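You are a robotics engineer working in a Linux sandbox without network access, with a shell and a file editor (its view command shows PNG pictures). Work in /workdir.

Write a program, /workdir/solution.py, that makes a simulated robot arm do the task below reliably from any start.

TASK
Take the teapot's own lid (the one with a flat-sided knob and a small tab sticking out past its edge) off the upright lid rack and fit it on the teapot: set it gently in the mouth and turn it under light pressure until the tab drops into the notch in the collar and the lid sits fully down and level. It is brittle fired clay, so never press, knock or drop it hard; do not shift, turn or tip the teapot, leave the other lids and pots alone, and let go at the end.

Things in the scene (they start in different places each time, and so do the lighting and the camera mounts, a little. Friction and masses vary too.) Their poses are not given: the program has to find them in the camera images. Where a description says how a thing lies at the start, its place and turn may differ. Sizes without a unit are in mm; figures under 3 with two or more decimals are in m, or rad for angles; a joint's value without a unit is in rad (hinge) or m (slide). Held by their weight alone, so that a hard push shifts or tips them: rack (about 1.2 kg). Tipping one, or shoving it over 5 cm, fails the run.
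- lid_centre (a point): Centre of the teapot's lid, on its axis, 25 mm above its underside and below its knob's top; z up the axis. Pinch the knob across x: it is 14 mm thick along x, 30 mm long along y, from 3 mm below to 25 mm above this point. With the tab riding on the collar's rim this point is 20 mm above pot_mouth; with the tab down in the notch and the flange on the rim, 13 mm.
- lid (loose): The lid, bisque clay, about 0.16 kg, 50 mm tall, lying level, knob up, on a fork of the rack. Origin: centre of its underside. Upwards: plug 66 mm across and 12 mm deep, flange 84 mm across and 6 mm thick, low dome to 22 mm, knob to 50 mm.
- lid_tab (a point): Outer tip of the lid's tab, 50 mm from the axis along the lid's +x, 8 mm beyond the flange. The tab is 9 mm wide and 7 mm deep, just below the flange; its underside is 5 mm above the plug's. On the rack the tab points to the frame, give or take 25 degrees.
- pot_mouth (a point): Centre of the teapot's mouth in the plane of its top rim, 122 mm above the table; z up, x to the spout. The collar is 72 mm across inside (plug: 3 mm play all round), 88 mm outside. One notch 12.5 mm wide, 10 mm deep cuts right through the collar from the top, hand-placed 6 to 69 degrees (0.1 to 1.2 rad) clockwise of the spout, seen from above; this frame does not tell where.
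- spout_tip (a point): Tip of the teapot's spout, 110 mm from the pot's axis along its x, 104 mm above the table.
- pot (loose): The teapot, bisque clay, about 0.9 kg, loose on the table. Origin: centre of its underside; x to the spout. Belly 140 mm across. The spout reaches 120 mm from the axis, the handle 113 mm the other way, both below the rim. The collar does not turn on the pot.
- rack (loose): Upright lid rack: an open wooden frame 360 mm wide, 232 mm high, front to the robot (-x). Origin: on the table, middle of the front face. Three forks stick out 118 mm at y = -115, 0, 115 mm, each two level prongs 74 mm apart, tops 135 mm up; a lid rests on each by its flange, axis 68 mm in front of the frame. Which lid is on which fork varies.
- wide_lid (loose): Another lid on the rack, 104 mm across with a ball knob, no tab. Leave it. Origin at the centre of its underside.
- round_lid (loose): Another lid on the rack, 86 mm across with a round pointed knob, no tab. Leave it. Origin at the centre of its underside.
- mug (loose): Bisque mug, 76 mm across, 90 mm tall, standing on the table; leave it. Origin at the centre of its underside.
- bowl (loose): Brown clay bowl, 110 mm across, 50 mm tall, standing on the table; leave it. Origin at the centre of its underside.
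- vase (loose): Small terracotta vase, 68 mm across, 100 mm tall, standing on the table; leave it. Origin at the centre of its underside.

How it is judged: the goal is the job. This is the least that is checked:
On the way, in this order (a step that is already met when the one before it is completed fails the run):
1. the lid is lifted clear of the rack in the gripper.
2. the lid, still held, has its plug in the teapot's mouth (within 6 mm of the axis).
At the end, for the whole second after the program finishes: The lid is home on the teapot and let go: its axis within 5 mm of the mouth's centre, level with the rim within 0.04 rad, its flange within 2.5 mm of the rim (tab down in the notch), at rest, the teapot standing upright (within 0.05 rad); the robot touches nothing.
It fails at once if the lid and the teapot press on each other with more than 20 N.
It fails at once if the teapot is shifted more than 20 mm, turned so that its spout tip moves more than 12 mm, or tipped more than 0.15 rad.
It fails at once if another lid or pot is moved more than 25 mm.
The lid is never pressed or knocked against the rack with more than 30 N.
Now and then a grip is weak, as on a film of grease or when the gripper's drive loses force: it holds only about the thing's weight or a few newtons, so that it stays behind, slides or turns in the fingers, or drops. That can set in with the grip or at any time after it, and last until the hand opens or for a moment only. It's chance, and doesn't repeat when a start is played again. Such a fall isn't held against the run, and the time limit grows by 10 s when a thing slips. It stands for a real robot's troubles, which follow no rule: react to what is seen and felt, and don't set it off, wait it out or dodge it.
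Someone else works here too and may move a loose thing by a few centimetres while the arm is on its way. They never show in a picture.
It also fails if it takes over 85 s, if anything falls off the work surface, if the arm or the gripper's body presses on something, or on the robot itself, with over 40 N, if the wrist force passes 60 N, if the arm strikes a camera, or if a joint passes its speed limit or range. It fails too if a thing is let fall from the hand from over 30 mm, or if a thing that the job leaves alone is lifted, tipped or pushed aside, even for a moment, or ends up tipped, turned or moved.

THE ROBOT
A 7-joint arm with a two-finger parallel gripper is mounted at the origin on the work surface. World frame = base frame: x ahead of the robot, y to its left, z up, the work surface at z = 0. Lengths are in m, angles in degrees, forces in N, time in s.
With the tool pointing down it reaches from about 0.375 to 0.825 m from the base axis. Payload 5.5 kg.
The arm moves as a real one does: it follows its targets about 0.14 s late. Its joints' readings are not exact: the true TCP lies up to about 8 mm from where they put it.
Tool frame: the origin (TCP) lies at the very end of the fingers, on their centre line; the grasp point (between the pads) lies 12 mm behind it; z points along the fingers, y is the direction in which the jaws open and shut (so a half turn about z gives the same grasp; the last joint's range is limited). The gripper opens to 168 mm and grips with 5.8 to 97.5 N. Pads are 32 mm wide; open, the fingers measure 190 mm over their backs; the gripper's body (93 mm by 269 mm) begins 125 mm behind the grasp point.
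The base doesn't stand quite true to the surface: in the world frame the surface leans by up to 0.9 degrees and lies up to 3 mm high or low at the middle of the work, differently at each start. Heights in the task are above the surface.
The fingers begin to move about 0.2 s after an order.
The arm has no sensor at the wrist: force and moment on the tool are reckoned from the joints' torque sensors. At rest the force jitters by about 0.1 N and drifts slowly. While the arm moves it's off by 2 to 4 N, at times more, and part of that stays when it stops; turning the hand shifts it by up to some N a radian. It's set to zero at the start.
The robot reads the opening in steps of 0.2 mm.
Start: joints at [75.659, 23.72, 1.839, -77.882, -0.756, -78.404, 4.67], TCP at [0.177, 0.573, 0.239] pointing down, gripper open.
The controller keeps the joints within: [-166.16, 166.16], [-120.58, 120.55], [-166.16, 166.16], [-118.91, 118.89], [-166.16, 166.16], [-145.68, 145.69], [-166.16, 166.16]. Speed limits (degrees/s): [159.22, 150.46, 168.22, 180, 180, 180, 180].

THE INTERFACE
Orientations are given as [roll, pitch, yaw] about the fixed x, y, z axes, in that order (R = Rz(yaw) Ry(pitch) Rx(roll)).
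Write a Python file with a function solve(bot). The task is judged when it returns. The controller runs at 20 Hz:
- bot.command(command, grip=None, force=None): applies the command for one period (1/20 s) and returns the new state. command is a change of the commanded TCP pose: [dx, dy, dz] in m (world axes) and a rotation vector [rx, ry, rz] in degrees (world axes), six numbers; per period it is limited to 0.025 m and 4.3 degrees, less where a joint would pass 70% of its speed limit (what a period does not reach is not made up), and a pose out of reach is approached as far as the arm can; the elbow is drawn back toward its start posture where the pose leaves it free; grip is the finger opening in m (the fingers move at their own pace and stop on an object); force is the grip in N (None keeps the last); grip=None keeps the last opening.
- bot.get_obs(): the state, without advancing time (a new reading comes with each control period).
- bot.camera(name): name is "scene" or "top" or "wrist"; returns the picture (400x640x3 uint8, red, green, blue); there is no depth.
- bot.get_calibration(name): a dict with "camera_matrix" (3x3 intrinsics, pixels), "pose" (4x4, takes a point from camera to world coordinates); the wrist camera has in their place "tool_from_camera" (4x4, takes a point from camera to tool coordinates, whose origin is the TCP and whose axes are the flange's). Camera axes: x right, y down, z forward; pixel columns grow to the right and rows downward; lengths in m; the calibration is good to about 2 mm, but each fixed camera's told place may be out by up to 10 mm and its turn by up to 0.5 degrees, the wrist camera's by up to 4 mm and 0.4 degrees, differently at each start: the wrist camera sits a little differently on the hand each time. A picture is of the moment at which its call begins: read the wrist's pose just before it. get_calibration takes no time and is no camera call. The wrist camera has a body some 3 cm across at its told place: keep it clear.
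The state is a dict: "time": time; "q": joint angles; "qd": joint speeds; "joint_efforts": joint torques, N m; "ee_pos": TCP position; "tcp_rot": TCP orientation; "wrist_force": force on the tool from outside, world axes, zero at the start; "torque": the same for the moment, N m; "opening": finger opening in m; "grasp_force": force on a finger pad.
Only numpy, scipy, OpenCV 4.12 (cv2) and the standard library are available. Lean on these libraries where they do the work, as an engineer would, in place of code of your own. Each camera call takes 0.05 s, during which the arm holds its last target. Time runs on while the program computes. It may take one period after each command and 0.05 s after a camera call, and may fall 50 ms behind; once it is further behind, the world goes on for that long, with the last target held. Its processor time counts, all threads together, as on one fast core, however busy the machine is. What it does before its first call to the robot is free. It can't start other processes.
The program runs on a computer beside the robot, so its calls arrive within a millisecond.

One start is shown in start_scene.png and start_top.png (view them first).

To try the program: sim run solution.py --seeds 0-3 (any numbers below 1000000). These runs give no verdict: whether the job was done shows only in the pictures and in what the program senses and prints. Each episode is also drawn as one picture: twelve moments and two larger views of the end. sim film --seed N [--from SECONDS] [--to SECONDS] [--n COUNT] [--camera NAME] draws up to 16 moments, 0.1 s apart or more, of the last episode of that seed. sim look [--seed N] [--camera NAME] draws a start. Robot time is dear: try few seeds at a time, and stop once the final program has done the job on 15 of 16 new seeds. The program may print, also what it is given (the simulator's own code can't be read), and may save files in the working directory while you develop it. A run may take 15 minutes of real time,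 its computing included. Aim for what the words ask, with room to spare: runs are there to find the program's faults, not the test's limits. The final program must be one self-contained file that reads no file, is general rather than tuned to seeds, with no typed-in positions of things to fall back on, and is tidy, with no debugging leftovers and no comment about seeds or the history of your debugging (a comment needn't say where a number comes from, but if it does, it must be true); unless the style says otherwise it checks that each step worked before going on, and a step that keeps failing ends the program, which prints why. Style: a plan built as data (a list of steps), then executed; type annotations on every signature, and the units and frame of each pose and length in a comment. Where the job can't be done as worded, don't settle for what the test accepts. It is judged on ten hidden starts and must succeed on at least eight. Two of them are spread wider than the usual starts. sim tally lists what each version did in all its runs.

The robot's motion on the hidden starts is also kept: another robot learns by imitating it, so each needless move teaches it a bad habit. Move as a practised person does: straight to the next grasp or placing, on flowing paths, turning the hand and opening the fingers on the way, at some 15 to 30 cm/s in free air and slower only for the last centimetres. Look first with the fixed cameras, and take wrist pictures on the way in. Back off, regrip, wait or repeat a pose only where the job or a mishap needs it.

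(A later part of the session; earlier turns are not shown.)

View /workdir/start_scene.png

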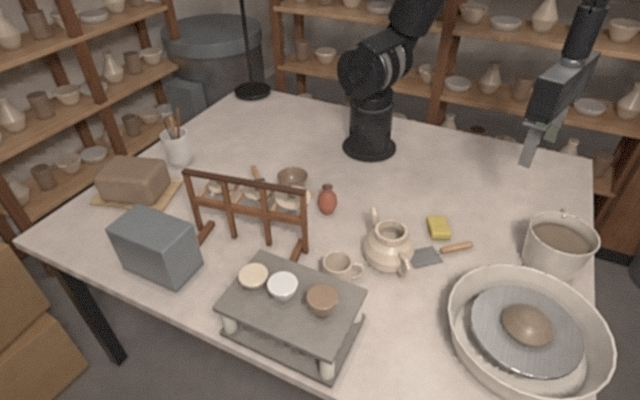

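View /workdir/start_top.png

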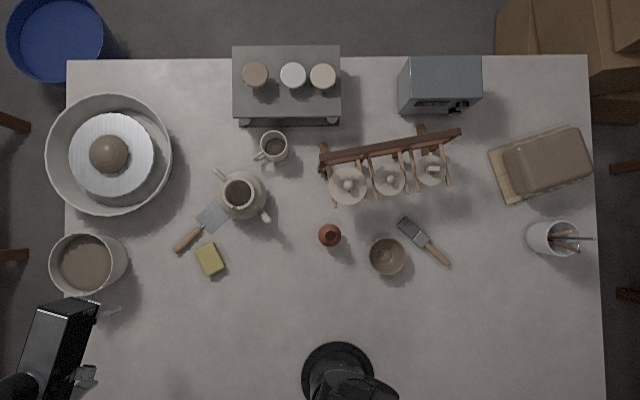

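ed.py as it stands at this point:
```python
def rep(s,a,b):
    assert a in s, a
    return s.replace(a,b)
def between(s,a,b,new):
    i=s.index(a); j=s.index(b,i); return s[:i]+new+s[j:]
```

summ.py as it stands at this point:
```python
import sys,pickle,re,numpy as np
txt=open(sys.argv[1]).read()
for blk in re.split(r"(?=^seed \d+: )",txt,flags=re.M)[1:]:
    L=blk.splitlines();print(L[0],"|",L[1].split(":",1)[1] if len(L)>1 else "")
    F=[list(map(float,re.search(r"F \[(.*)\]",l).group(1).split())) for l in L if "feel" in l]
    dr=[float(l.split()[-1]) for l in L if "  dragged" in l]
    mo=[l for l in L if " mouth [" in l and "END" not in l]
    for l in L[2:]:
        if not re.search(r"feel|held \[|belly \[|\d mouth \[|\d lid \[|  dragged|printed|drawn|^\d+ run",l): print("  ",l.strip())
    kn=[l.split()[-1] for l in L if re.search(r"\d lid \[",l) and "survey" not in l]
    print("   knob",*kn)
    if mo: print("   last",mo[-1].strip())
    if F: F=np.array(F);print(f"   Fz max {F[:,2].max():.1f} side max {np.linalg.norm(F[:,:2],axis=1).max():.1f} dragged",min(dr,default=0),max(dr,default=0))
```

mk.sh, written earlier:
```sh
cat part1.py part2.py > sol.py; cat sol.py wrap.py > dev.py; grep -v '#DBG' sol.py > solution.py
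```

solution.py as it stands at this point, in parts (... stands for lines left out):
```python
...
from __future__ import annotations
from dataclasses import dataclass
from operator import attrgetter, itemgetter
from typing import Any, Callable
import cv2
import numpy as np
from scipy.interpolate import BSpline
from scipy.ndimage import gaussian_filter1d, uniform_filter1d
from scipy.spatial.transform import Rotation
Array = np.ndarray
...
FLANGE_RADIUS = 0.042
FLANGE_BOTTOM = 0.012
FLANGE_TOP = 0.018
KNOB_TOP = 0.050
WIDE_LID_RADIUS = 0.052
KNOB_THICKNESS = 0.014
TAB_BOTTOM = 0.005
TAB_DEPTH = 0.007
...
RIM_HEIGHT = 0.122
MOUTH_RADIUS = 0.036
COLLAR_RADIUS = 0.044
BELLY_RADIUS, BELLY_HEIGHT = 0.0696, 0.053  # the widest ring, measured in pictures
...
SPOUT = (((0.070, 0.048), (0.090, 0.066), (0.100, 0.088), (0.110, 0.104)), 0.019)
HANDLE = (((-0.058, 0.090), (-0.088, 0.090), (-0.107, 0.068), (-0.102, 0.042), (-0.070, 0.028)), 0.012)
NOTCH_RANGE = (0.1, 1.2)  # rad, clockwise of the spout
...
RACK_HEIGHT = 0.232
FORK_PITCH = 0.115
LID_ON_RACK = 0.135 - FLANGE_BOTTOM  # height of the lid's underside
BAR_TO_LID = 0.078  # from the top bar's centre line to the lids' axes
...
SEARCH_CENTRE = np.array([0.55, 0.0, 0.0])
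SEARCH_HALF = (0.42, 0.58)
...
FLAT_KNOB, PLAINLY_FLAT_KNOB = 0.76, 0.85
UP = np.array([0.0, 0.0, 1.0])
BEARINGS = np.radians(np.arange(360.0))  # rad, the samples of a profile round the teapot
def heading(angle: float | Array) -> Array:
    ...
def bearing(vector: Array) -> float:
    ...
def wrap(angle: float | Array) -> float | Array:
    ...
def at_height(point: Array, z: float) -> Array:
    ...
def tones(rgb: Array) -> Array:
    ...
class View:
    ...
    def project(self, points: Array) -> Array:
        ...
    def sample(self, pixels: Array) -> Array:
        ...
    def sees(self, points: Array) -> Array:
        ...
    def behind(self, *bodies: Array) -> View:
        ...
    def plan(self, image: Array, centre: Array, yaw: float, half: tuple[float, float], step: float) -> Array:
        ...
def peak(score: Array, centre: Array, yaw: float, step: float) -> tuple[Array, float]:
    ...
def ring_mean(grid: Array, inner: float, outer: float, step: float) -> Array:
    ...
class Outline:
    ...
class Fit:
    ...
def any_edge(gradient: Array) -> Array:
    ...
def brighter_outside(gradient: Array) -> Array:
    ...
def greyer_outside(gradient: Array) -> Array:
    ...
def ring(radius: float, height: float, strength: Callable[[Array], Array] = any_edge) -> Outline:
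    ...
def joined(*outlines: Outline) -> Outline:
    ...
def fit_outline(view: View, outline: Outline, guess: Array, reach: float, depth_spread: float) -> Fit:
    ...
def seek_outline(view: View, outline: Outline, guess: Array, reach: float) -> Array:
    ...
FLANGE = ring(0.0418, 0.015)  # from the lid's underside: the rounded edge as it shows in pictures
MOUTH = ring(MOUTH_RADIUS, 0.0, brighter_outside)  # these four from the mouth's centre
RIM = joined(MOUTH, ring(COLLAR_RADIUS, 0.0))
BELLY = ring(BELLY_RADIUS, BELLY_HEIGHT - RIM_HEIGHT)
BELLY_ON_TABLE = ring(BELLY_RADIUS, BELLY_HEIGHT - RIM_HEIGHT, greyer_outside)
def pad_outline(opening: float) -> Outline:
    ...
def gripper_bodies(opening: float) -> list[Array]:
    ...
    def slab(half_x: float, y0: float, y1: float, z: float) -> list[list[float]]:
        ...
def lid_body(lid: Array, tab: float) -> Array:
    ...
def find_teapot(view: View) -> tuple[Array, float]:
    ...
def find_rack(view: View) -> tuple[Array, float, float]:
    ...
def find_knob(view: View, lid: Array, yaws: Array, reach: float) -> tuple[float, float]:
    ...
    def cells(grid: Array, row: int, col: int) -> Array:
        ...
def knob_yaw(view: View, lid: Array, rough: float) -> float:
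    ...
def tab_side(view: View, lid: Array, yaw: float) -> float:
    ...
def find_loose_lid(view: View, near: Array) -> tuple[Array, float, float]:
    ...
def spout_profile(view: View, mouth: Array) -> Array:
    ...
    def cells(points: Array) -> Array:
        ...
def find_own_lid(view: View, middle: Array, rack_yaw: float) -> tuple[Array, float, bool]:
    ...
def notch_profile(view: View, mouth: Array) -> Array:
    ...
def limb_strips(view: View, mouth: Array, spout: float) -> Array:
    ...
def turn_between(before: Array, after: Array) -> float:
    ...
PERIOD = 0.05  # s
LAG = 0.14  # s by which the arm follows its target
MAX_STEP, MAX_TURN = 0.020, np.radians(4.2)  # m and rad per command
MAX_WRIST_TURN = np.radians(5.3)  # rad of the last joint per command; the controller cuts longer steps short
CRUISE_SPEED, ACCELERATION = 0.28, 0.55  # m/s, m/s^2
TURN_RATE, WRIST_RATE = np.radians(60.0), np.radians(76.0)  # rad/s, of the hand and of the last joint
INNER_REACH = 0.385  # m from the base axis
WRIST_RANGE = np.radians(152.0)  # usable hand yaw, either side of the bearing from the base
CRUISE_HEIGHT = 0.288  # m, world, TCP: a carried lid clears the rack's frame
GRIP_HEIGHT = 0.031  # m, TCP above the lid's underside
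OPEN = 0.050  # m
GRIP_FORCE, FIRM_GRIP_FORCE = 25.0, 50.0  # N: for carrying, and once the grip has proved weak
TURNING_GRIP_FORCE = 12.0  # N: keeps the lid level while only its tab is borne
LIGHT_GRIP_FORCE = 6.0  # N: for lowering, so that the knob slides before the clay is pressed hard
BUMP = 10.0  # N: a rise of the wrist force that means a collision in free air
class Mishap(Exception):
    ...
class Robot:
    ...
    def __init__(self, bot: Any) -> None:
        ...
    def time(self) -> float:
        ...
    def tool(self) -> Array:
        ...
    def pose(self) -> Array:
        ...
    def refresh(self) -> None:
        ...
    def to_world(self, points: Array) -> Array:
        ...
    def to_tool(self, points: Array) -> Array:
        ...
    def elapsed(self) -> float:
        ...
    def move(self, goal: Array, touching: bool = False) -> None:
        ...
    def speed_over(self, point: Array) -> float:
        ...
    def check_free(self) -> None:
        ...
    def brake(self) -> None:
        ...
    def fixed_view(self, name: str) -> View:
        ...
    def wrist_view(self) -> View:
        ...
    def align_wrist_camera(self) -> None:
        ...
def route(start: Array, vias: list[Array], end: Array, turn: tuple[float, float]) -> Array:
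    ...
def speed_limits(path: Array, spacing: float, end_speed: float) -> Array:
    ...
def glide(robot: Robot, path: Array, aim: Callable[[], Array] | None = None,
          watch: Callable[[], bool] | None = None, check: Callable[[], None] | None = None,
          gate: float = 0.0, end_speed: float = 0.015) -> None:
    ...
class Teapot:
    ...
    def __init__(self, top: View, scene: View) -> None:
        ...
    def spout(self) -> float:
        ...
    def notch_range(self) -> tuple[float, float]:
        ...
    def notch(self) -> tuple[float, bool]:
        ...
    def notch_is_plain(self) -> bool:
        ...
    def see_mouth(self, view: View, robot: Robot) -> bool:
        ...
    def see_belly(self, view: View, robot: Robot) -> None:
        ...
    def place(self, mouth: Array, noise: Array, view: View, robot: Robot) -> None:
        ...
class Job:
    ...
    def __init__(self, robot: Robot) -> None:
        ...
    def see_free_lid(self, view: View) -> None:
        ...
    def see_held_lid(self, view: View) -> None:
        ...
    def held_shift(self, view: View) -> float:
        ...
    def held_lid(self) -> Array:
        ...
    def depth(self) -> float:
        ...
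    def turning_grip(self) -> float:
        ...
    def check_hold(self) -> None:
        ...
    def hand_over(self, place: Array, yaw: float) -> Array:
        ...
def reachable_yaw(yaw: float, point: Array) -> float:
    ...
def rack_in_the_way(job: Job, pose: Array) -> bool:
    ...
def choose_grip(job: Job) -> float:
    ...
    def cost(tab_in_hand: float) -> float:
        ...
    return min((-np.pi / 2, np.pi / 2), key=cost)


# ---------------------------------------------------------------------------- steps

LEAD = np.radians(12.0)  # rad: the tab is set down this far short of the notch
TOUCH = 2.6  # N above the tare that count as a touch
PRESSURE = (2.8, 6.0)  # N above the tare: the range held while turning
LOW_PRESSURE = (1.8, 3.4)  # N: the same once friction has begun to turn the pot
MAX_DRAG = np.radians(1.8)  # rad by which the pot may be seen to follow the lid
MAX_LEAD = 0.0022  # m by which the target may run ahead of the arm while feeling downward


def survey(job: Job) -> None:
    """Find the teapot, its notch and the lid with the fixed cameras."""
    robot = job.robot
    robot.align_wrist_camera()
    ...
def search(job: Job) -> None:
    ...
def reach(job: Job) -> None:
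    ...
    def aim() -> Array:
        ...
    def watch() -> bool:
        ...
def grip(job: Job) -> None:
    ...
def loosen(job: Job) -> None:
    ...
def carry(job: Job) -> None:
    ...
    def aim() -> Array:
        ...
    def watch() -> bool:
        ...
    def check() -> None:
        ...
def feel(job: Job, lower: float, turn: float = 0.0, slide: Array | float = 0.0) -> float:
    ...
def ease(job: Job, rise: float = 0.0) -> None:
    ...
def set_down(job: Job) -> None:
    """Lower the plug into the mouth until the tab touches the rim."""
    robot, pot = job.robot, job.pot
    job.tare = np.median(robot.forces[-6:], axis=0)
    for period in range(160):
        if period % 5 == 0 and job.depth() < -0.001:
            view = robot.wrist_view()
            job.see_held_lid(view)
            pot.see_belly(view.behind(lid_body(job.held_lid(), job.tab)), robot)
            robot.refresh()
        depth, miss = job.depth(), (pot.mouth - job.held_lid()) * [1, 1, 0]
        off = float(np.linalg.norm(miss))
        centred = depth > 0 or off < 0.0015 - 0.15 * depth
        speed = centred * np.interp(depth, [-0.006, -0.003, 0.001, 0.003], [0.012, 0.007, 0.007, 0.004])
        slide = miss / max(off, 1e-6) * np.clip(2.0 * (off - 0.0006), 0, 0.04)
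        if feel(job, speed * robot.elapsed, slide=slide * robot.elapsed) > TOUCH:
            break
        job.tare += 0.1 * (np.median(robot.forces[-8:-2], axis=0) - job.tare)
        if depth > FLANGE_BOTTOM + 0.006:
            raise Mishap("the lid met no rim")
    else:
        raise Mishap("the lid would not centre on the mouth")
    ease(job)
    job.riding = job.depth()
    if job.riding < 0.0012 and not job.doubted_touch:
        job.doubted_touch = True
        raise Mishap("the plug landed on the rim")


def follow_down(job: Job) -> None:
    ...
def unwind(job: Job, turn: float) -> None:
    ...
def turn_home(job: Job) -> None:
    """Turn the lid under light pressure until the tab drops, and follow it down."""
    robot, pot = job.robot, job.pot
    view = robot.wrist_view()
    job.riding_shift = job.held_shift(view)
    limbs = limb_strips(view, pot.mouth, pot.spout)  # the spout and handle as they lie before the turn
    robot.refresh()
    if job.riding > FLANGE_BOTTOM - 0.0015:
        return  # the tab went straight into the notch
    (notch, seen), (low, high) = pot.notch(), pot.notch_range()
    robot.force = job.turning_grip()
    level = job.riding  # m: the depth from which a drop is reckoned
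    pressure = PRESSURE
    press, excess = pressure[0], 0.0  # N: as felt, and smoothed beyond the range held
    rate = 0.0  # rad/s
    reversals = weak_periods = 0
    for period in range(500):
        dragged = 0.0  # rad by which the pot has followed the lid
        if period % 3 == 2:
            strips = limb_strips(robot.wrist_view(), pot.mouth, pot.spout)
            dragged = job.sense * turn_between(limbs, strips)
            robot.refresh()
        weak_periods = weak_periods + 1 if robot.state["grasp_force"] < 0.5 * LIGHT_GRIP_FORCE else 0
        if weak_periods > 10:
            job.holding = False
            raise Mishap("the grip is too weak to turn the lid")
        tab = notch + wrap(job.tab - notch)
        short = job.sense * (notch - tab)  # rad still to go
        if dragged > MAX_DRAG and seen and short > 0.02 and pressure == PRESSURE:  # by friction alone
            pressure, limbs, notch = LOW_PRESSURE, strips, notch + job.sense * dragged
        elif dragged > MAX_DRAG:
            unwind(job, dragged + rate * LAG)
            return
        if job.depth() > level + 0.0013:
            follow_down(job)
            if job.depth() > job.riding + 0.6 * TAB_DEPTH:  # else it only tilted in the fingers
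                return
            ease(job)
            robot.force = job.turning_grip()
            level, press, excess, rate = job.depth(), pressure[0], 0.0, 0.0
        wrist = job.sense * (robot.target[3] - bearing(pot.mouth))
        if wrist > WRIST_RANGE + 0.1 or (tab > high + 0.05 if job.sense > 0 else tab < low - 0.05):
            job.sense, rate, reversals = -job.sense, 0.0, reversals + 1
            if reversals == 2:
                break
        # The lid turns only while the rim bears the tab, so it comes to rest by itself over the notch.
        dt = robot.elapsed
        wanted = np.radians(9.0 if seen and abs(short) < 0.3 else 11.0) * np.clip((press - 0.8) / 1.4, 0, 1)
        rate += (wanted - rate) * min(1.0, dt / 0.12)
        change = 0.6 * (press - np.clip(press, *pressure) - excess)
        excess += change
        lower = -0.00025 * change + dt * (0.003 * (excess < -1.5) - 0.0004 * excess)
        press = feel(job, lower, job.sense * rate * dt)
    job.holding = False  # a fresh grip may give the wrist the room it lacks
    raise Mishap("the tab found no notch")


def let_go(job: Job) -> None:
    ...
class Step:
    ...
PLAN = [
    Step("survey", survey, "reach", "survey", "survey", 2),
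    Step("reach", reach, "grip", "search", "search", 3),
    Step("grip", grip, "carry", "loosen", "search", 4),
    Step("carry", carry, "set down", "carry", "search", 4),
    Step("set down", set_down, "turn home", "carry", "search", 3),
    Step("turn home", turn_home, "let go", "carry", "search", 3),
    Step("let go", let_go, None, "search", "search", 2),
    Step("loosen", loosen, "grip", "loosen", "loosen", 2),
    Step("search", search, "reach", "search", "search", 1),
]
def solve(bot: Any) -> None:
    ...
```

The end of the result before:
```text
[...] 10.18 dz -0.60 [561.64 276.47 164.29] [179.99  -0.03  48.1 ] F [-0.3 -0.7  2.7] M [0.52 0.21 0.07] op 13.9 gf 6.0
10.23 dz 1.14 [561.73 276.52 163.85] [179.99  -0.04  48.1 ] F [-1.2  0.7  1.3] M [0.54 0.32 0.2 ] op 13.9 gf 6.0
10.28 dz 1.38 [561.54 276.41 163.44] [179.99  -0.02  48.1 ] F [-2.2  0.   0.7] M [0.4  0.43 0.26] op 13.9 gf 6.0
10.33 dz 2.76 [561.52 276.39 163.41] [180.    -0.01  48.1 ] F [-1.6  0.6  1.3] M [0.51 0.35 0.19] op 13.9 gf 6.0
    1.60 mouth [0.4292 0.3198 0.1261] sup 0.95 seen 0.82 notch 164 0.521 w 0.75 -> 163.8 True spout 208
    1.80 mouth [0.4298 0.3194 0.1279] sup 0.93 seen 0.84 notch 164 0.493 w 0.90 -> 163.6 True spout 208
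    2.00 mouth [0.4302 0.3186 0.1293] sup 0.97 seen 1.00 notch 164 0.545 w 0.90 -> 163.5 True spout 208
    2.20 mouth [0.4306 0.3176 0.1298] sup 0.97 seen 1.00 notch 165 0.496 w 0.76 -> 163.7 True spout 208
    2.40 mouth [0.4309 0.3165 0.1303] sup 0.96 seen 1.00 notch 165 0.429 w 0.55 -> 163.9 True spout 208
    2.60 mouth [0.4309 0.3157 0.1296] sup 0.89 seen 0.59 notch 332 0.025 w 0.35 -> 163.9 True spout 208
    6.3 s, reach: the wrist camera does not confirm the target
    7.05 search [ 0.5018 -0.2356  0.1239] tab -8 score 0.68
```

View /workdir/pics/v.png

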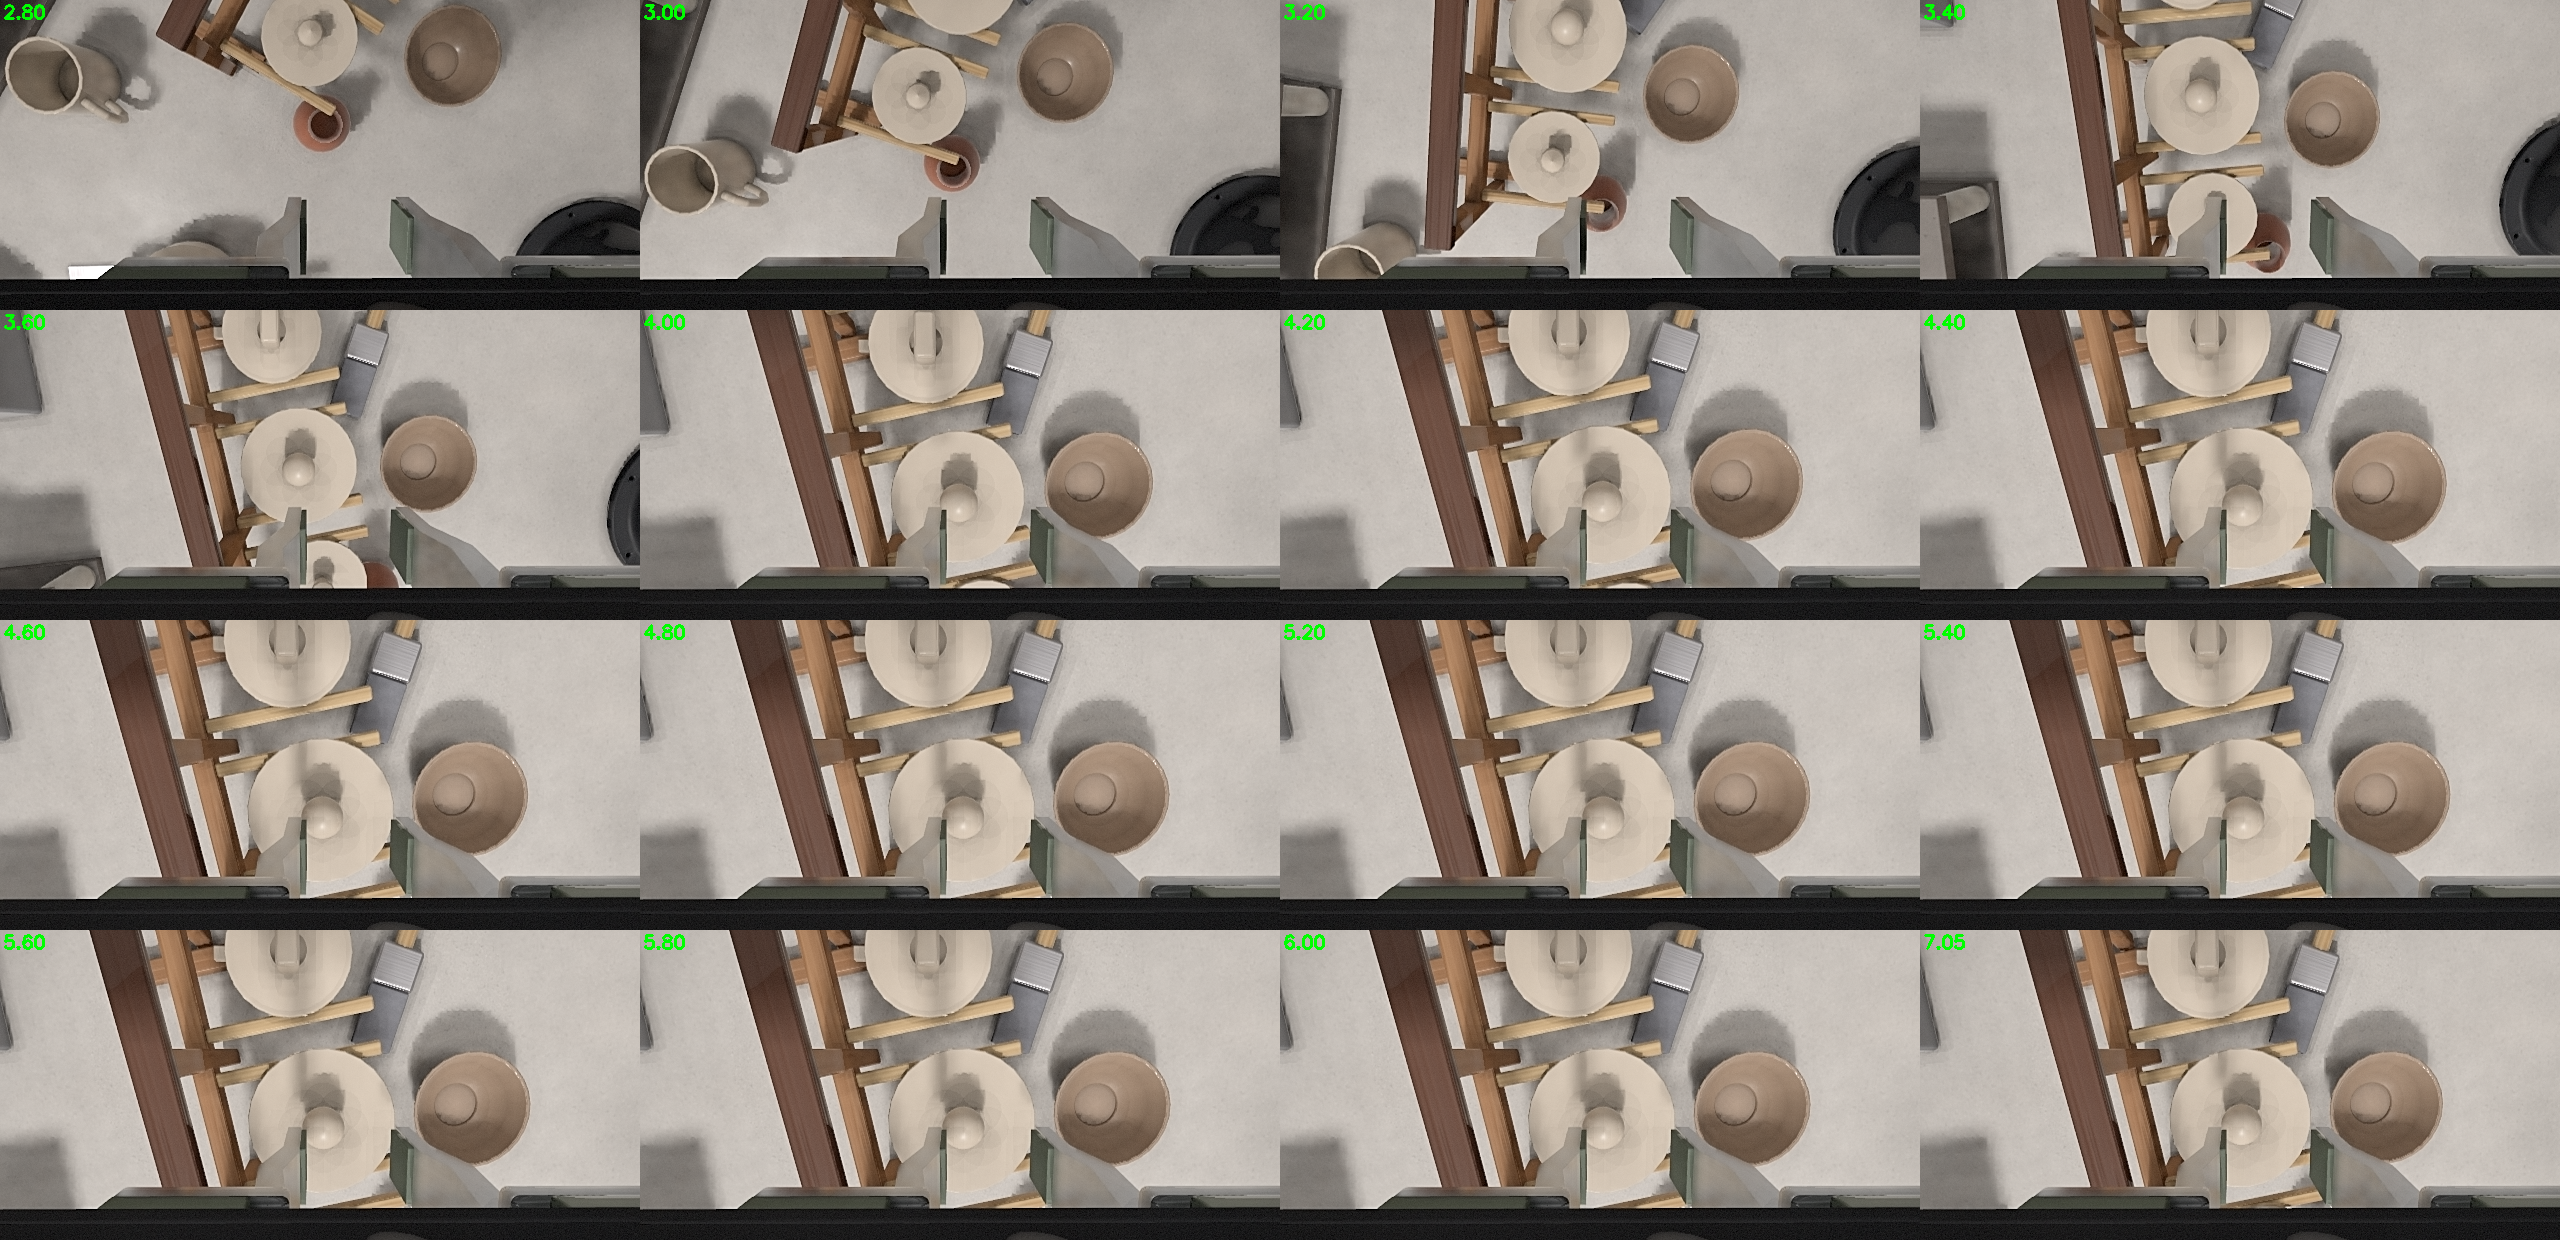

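```bash
cd /workdir && cat > e11.py <<'E'
from ed import *
s=open("part2.py").read()
s=rep(s,'''        if feel(job, speed * robot.elapsed, slide=slide * robot.elapsed) > TOUCH:
''','''        if feel(job, speed * robot.elapsed, slide=slide * robot.elapsed) > (TOUCH if depth > 0.002 else EARLY_TOUCH):
''')
s=rep(s,'''PRESSURE = (2.8, 6.0)''','''EARLY_TOUCH = 4.5  # N: the same where no touch is due, clear of the force reading's noise
PRESSURE = (2.8, 6.0)''')
s=rep(s,'''    if job.riding > FLANGE_BOTTOM - 0.0015:
        return  # the tab went straight into the notch
''','''    if job.riding > SEATED:
        return  # the tab went straight into the notch
''')
s=rep(s,'''MAX_LEAD = 0.0022''','''SEATED = FLANGE_BOTTOM - 0.0015  # m below the rim: a lid that gets this deep unturned has found the notch
MAX_LEAD = 0.0022''')
s=rep(s,'''            if job.depth() > job.riding + 0.6 * TAB_DEPTH:  # else it only tilted in the fingers
                return
''','''            if abs(robot.target[3] - first_yaw) < np.radians(3.0) and job.depth() < SEATED:
                job.riding = job.depth()  # the first touch was only noise
            elif job.depth() > job.riding + 0.6 * TAB_DEPTH:  # else it only tilted in the fingers
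                return
''')
s=rep(s,'''    pressure = PRESSURE
''','''    first_yaw, pressure = robot.target[3], PRESSURE
''')
open("part2.py","w").write(s)
E
python3 e11.py; sh mk.sh; awk 'length>120{print FNR": "length}' solution.py; grep -n "DBG\|print" solution.py; sim run solution.py --seeds 1000-1003
```

```text
891:        footprint = pose[:3] + square * half @ heading(pose[3] + sides)
892:        ahead, aside = heading(job.rack_yaw + sides) @ (footprint - job.rack).T
1212:    print(f"{robot.time:.1f} s: the lid has sunk {1e3 * (job.depth() - job.riding):.1f} mm since it touched the rim.")
1271:            print(f"{job.robot.time:.1f} s, {name}: {mishap}")
1273:                print(f"Giving up: '{name}' has used up its {step.tries} tries.")
1276:    print(f"The lid is home after {job.robot.time:.1f} s.")
seed 1000: ran (14.82 s, 0.07 s of it while the program computed)
  peaks (forces smoothed over 0.04 s; joint_speed as a share of its limit): {'wrist_N': 7.36, 'joint_speed': 0.36}
  printed:
    12.6 s: the lid has sunk 6.6 mm since it touched the rim.
    The lid is home after 13.5 s.
seed 1001: ran (14.7 s)
  peaks (forces smoothed over 0.04 s; joint_speed as a share of its limit): {'wrist_N': 8.09, 'joint_speed': 0.29}
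  printed:
    12.5 s: the lid has sunk 6.3 mm since it touched the rim.
    The lid is home after 13.3 s.
seed 1002: ran (14.77 s, 0.07 s of it while the program computed)
  peaks (forces smoothed over 0.04 s; joint_speed as a share of its limit): {'wrist_N': 5.71, 'joint_speed': 0.44}
  printed:
    12.6 s: the lid has sunk 7.0 mm since it touched the rim.
    The lid is home after 13.4 s.
seed 1003: ran (15.69 s, 0.14 s of it while the program computed)
  peaks (forces smoothed over 0.04 s; joint_speed as a share of its limit): {'wrist_N': 7.0, 'joint_speed': 0.32}
  printed:
    13.5 s: the lid has sunk 6.8 mm since it touched the rim.
    The lid is home after 14.3 s.
seed 1000 drawn, picture: /workdir/pics/film_58_1000.png
seed 1001 drawn, picture: /workdir/pics/film_58_1001.png
seed 1002 drawn, picture: /workdir/pics/film_58_1002.png
seed 1003 drawn, picture: /workdir/pics/film_58_1003.png
4 run
```

View /workdir/pics/film_58_1000.png

```bash
cd /workdir && sim tally | tail -4; sed -n '/^PERIOD/,/^class Robot/p' solution.py
```

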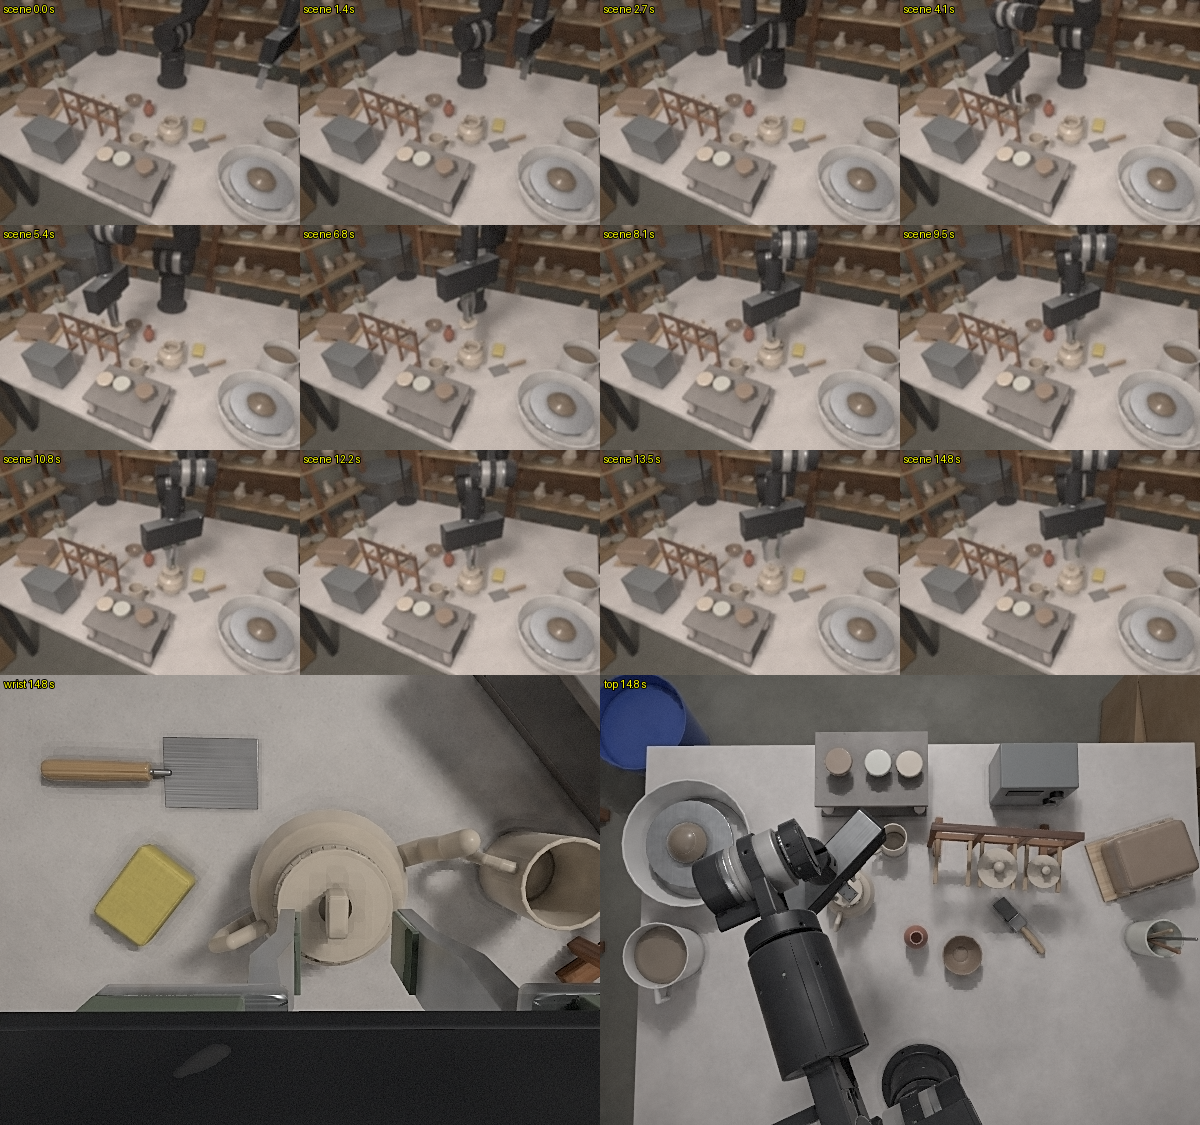

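```text
version 13, devf.py: 3 runs, on seeds 20-21,23; peak wrist force 10 N, highest fall 0 mm, largest shift of a thing to be left alone 5 mm
version 14, devf.py: 4 runs, on seeds 20-21,24-25; peak wrist force 7 N, highest fall 0 mm, largest shift of a thing to be left alone 4 mm
version 15, devf.py: 4 runs, on seeds 24-25,75-76; peak wrist force 8 N, highest fall 0 mm, largest shift of a thing to be left alone 2 mm
version 16, solution.py as it stands: 4 runs, on seeds 1000-1003; peak wrist force 8 N, highest fall 0 mm, largest shift of a thing to be left alone 6 mm
PERIOD = 0.05  # s
LAG = 0.14  # s by which the arm follows its target
MAX_STEP, MAX_TURN = 0.020, np.radians(4.2)  # m and rad per command
MAX_WRIST_TURN = np.radians(5.3)  # rad of the last joint per command; the controller cuts longer steps short
CRUISE_SPEED, ACCELERATION = 0.28, 0.55  # m/s, m/s^2
TURN_RATE, WRIST_RATE = np.radians(60.0), np.radians(76.0)  # rad/s, of the hand and of the last joint
INNER_REACH = 0.385  # m from the base axis
WRIST_RANGE = np.radians(152.0)  # usable hand yaw, either side of the bearing from the base
CRUISE_HEIGHT = 0.288  # m, world, TCP: a carried lid clears the rack's frame
GRIP_HEIGHT = 0.031  # m, TCP above the lid's underside
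OPEN = 0.050  # m
GRIP_FORCE, FIRM_GRIP_FORCE = 25.0, 50.0  # N: for carrying, and once the grip has proved weak
TURNING_GRIP_FORCE = 12.0  # N: keeps the lid level while only its tab is borne
LIGHT_GRIP_FORCE = 6.0  # N: for lowering, so that the knob slides before the clay is pressed hard
BUMP = 10.0  # N: a rise of the wrist force that means a collision in free air


class Mishap(Exception):
    """A step did not work; the message says why."""


class Robot:
```

```bash
cd /workdir && for s in 1000 1001 1002 1003; do for c in top scene; do p=$(sim film --seed $s --n 2 --camera $c | awk '{print $2}'); cp $p pics/c_${s}_$c.png; done; done; python3 - <<'E'
import cv2,numpy as np
R=[]
for s in range(1000,1004):
    r=[]
    for c in("top","scene"):
        a=cv2.imread(f"pics/c_{s}_{c}.png");print(a.shape)
        w=a.shape[1]//2 if a.shape[1]/a.shape[0]<3.5 else a.shape[1]//3
        A,B=[cv2.cvtColor(a[:,i*w:(i+1)*w],6) for i in(0,1)]
        r.append(cv2.resize(np.dstack([B,B,A]),(900,int(900*a.shape[0]/w))))
    R.append(np.hstack(r))
cv2.imwrite("pics/v.png",np.vstack(R))
E
```

View /workdir/pics/v.png

```text
(450, 1200, 3)
(450, 1200, 3)
(450, 1200, 3)
(450, 1200, 3)
(450, 1200, 3)
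(450, 1200, 3)
(450, 1200, 3)
(450, 1200, 3)
```

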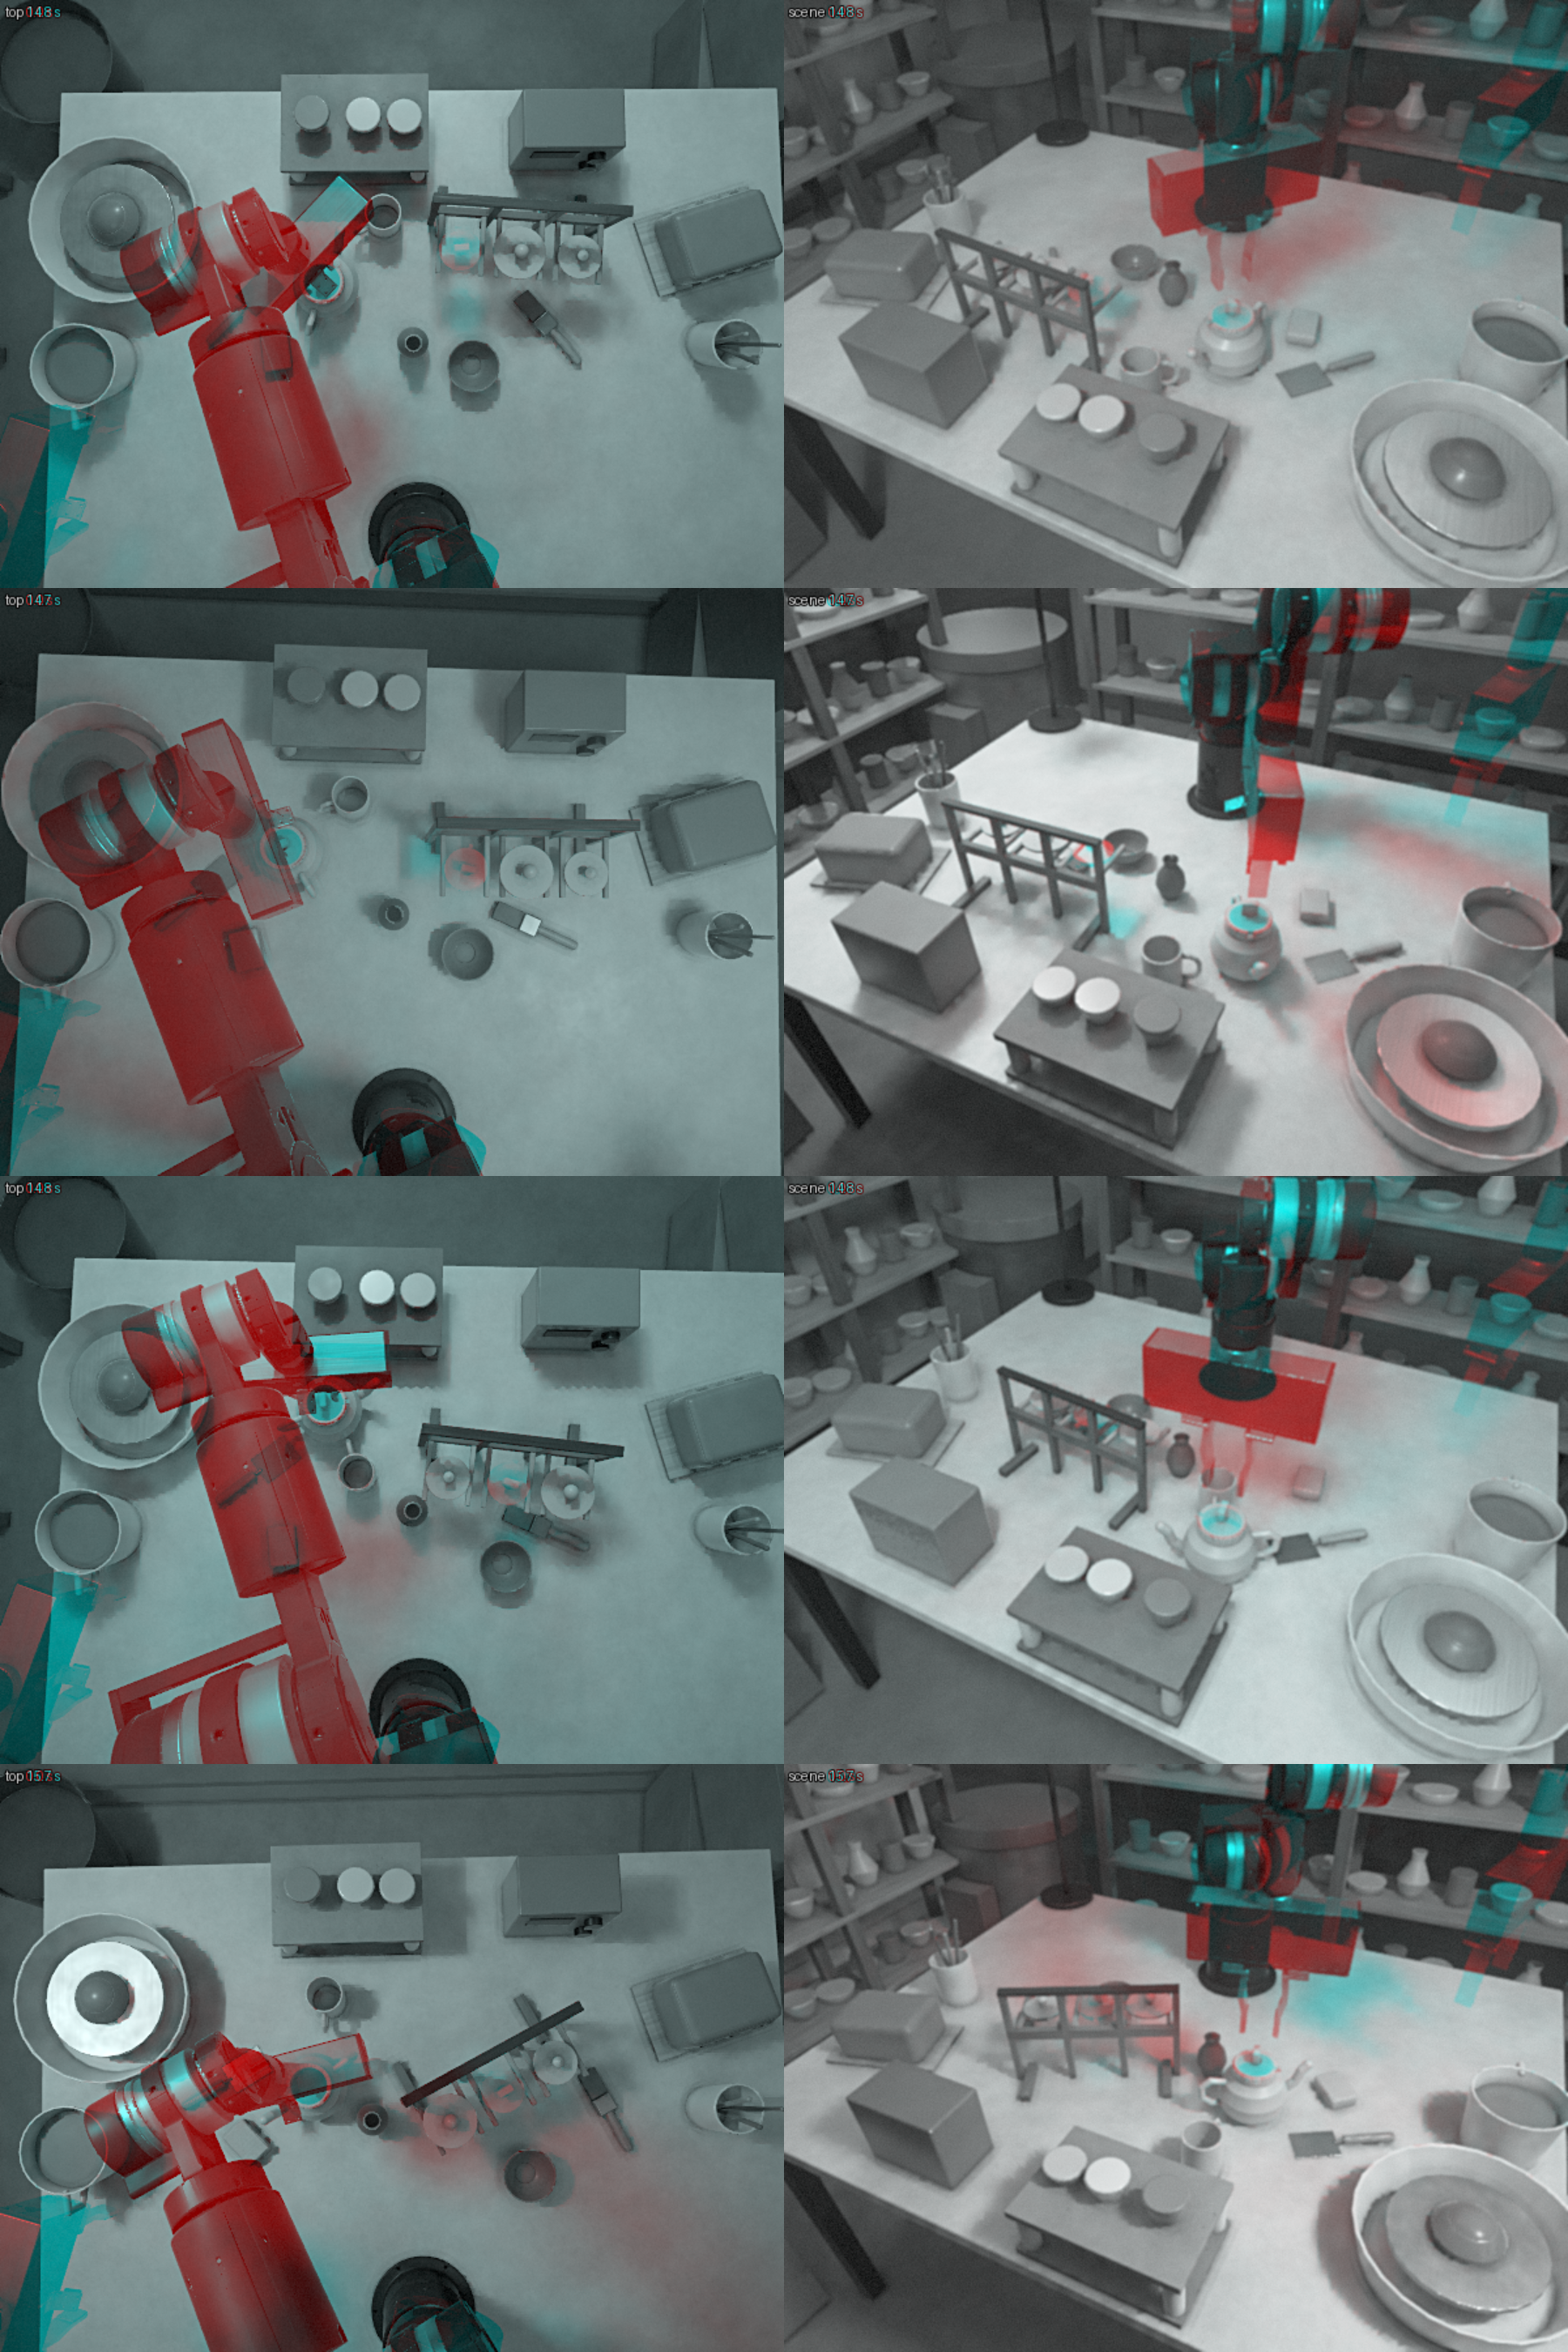

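```bash
cd /workdir && sim run dev.py --seeds 1001 > out.txt; python3 summ.py out.txt; awk '/TOUCH/,0' out.txt | cut -c1-100; sim tally | tail -2
```

```text
seed 1001: ran (14.8 s) |  {'wrist_N': 8.14, 'joint_speed': 0.29}
   LOG bac492
   survey [0.553 0.24  0.121] spout 32 notch 23.632661728930824 True lid [ 0.513  -0.1079  0.1228] -12.000000000000002 mount [ 0.075  -0.0276 -0.2363]
   TOUCH depth 1.8
   DOWN sunk 1.6
   DOWN sunk 6.4
   12.6 s: the lid has sunk 6.4 mm since it touched the rim.
   PUSHED 0.30
   END rose -0.7 sup 0.94 lid-mouth [ 1.3 -0.4 -8.9] tab-notch -1.3
   The lid is home after 13.4 s.
   knob 0.87 0.80 0.80 0.80 0.85 0.83
   last 6.85 mouth [0.555  0.2599 0.1212] sup 0.84 seen 0.62 notch 24 0.259 w 0.93 -> 24.3 True spout 32
   Fz max 9.2 side max 3.1 dragged -2.5 0.0
    TOUCH depth 1.8
      feel 9.50 tgt 0.13 d 1.95 off [0.6 0.2] tab -11.8 F [-0.8  1.6  7.8]
      feel 9.55 tgt 0.42 d 1.95 off [0.6 0.2] tab -11.7 F [-1.  -0.2  8.8]
      dragged 0.0
      feel 9.65 tgt 0.76 d 1.94 off [0.6 0.2] tab -11.1 F [-1.5 -1.2  8.3]
      feel 9.70 tgt 0.83 d 1.94 off [0.6 0.2] tab -10.7 F [-0.9 -0.8  7.9]
      feel 9.75 tgt 0.84 d 1.96 off [0.6 0.2] tab -10.3 F [-1.   0.2  7. ]
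      dragged 0.0
      feel 9.85 tgt 0.97 d 2.18 off [0.1 0.6] tab -9.5 F [-1.2 -1.8  6.6]
      feel 9.90 tgt 1.01 d 2.33 off [-0.1  1. ] tab -9.0 F [-1.  -1.2  7.3]
      feel 9.95 tgt 1.28 d 2.53 off [-0.3  1.1] tab -8.5 F [-0.3 -1.3  7.7]
      dragged 0.0
      feel 10.05 tgt 1.82 d 2.92 off [-0.6  1.2] tab -7.6 F [-0.8 -1.1  8. ]
      feel 10.10 tgt 2.06 d 3.04 off [-0.6  1.1] tab -7.2 F [-2.1 -1.2  7.7]
      feel 10.15 tgt 2.21 d 3.18 off [-0.6  1.1] tab -6.7 F [-1.7 -1.3  8.6]
      dragged 0.0
      feel 10.25 tgt 1.85 d 3.41 off [-0.7  1.1] tab -5.9 F [-0.4  0.2  9.2]
    DOWN sunk 1.6
      feel 10.35 tgt 2.46 d 3.53 off [-0.7  1.1] tab -5.5 F [-0.3 -1.2  8.5]
      feel 10.40 tgt 2.88 d 3.53 off [-0.7  1.1] tab -5.4 F [-0.1 -0.4  8.4]
      feel 10.45 tgt 3.05 d 3.53 off [-0.7  1.1] tab -5.2 F [-0.3 -1.1  7.6]
      dragged 0.0
      feel 10.55 tgt 3.06 d 3.53 off [-0.7  1.1] tab -4.8 F [-0.9 -0.5  8.5]
      feel 10.60 tgt 3.22 d 3.53 off [-0.7  1. ] tab -4.5 F [-1.  -1.7  8.9]
      feel 10.65 tgt 3.39 d 3.54 off [-0.6  1. ] tab -4.0 F [-1.5 -2.1  7.9]
      dragged 0.0
      feel 10.75 tgt 3.28 d 3.45 off [-0.5  1.4] tab -3.2 F [-2.7  0.1 -1.2]
      feel 10.80 tgt 2.23 d 3.53 off [-0.6  1.6] tab -2.8 F [-1.3  1.4 -1.5]
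      feel 10.85 tgt 1.62 d 3.55 off [-0.7  1.4] tab -2.3 F [-2.   0.4 -0.3]
      dragged 0.0
      feel 10.95 tgt 1.25 d 3.59 off [-1.  1.] tab -1.7 F [-1.  -1.4 -1.4]
      feel 11.00 tgt 0.78 d 3.50 off [-1.   0.6] tab -1.5 F [-1.2 -0.4 -0.8]
      feel 11.05 tgt 0.48 d 3.41 off [-1.   0.3] tab -1.5 F [-1.4  0.6 -1.1]
      dragged 0.0
      feel 11.15 tgt 0.04 d 3.45 off [-0.6  0.5] tab -1.4 F [-1.6  0.3 -1.2]
      feel 11.20 tgt -0.18 d 3.50 off [-0.4  0.6] tab -1.3 F [-1.2  0.1 -1.7]
      feel 11.25 tgt -0.42 d 3.56 off [-0.2  0.7] tab -1.3 F [-0.8 -0.2 -1.9]
      dragged 0.0
      feel 11.35 tgt -0.82 d 3.71 off [0.2 0.9] tab -1.3 F [-1.  -0.7 -2.4]
      feel 11.40 tgt -1.10 d 3.78 off [0.3 1. ] tab -1.3 F [-0.8 -0.7 -2. ]
      feel 11.45 tgt -1.25 d 3.87 off [0.5 1.1] tab -1.3 F [-1.1 -1.1 -0.8]
      dragged 0.0
      feel 11.55 tgt -1.46 d 3.94 off [1.1 0.1] tab -1.3 F [-1.1 -0.4  0. ]
      feel 11.60 tgt -1.49 d 3.92 off [ 1.5 -0.5] tab -1.4 F [-0.2  0.4  0. ]
      feel 11.65 tgt -1.66 d 3.88 off [ 1.7 -1.1] tab -1.4 F [-0.1  0.5 -0.3]
      dragged -2.0
      feel 11.75 tgt -2.05 d 3.92 off [ 1.9 -1.4] tab -1.4 F [-1.4  0.8 -0.6]
      feel 11.80 tgt -1.90 d 4.22 off [ 1.8 -1.1] tab -1.4 F [-1.2 -0.1 -0.2]
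      feel 11.85 tgt -1.61 d 4.68 off [ 1.6 -0.8] tab -1.4 F [-0.7  0.1 -0.3]
      dragged -2.5
      feel 11.95 tgt -0.91 d 5.68 off [ 1.1 -0.2] tab -1.3 F [-0.2 -2.  -0.7]
      feel 12.00 tgt -0.59 d 6.15 off [ 0.8 -0.1] tab -1.3 F [ 0.5 -1.1 -0.2]
      feel 12.05 tgt -0.35 d 6.53 off [ 0.6 -0.1] tab -1.3 F [ 0.8 -0.9 -0.4]
      feel 12.10 tgt -0.22 d 6.82 off [0.5 0. ] tab -1.3 F [ 0.4 -1.3  0.2]
      feel 12.15 tgt -0.18 d 7.01 off [0.4 0. ] tab -1.3 F [-0.  -0.8 -0.6]
      feel 12.20 tgt -0.17 d 7.16 off [0.4 0.1] tab -1.3 F [-0.1 -0.6 -0.5]
      feel 12.25 tgt -0.18 d 7.30 off [0.5 0.1] tab -1.3 F [ 0.  -0.9 -0.6]
      feel 12.30 tgt -0.20 d 7.44 off [0.5 0.1] tab -1.3 F [-0.8 -1.6 -0.3]
      feel 12.35 tgt -0.21 d 7.58 off [0.5 0.1] tab -1.3 F [-0.5 -1.7 -0.3]
      feel 12.40 tgt -0.22 d 7.72 off [0.5 0.1] tab -1.3 F [-0.5 -1.8  0. ]
      feel 12.45 tgt -0.23 d 7.86 off [0.5 0.2] tab -1.3 F [-0.6 -1.5  0.5]
      feel 12.50 tgt -0.24 d 8.00 off [0.5 0.2] tab -1.3 F [-1.1 -1.7  1.5]
      feel 12.55 tgt -0.29 d 8.10 off [0.6 0.1] tab -1.3 F [-1.  -2.1  2.6]
      feel 12.60 tgt -0.35 d 8.19 off [0.6 0.1] tab -1.3 F [-1.1 -2.9  3.2]
    DOWN sunk 6.4
    12.6 s: the lid has sunk 6.4 mm since it touched the rim.
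    PUSHED 0.30
      feel 12.75 open 0.0139 d 8.26 F [ 0.1 -2.8  3.3]
      feel 12.80 open 0.0139 d 8.26 F [-0.5 -2.9  3.5]
      feel 12.85 open 0.0187 d 8.29 F [-1.4 -0.5  1.9]
    END rose -0.7 sup 0.94 lid-mouth [ 1.3 -0.4 -8.9] tab-notch -1.3
    The lid is home after 13.4 s.
seed 1001 drawn, picture: /workdir/pics/film_59_1001.png
1 run
version 16, solution.py as it stands: 4 runs, on seeds 1000-1003; peak wrist force 8 N, highest fall 0 mm, largest shift of a thing to be left alone 6 mm
version 17, dev.py: 1 runs, on seeds 1001; peak wrist force 8 N, highest fall 0 mm, largest shift of a thing to be left alone 6 mm
```

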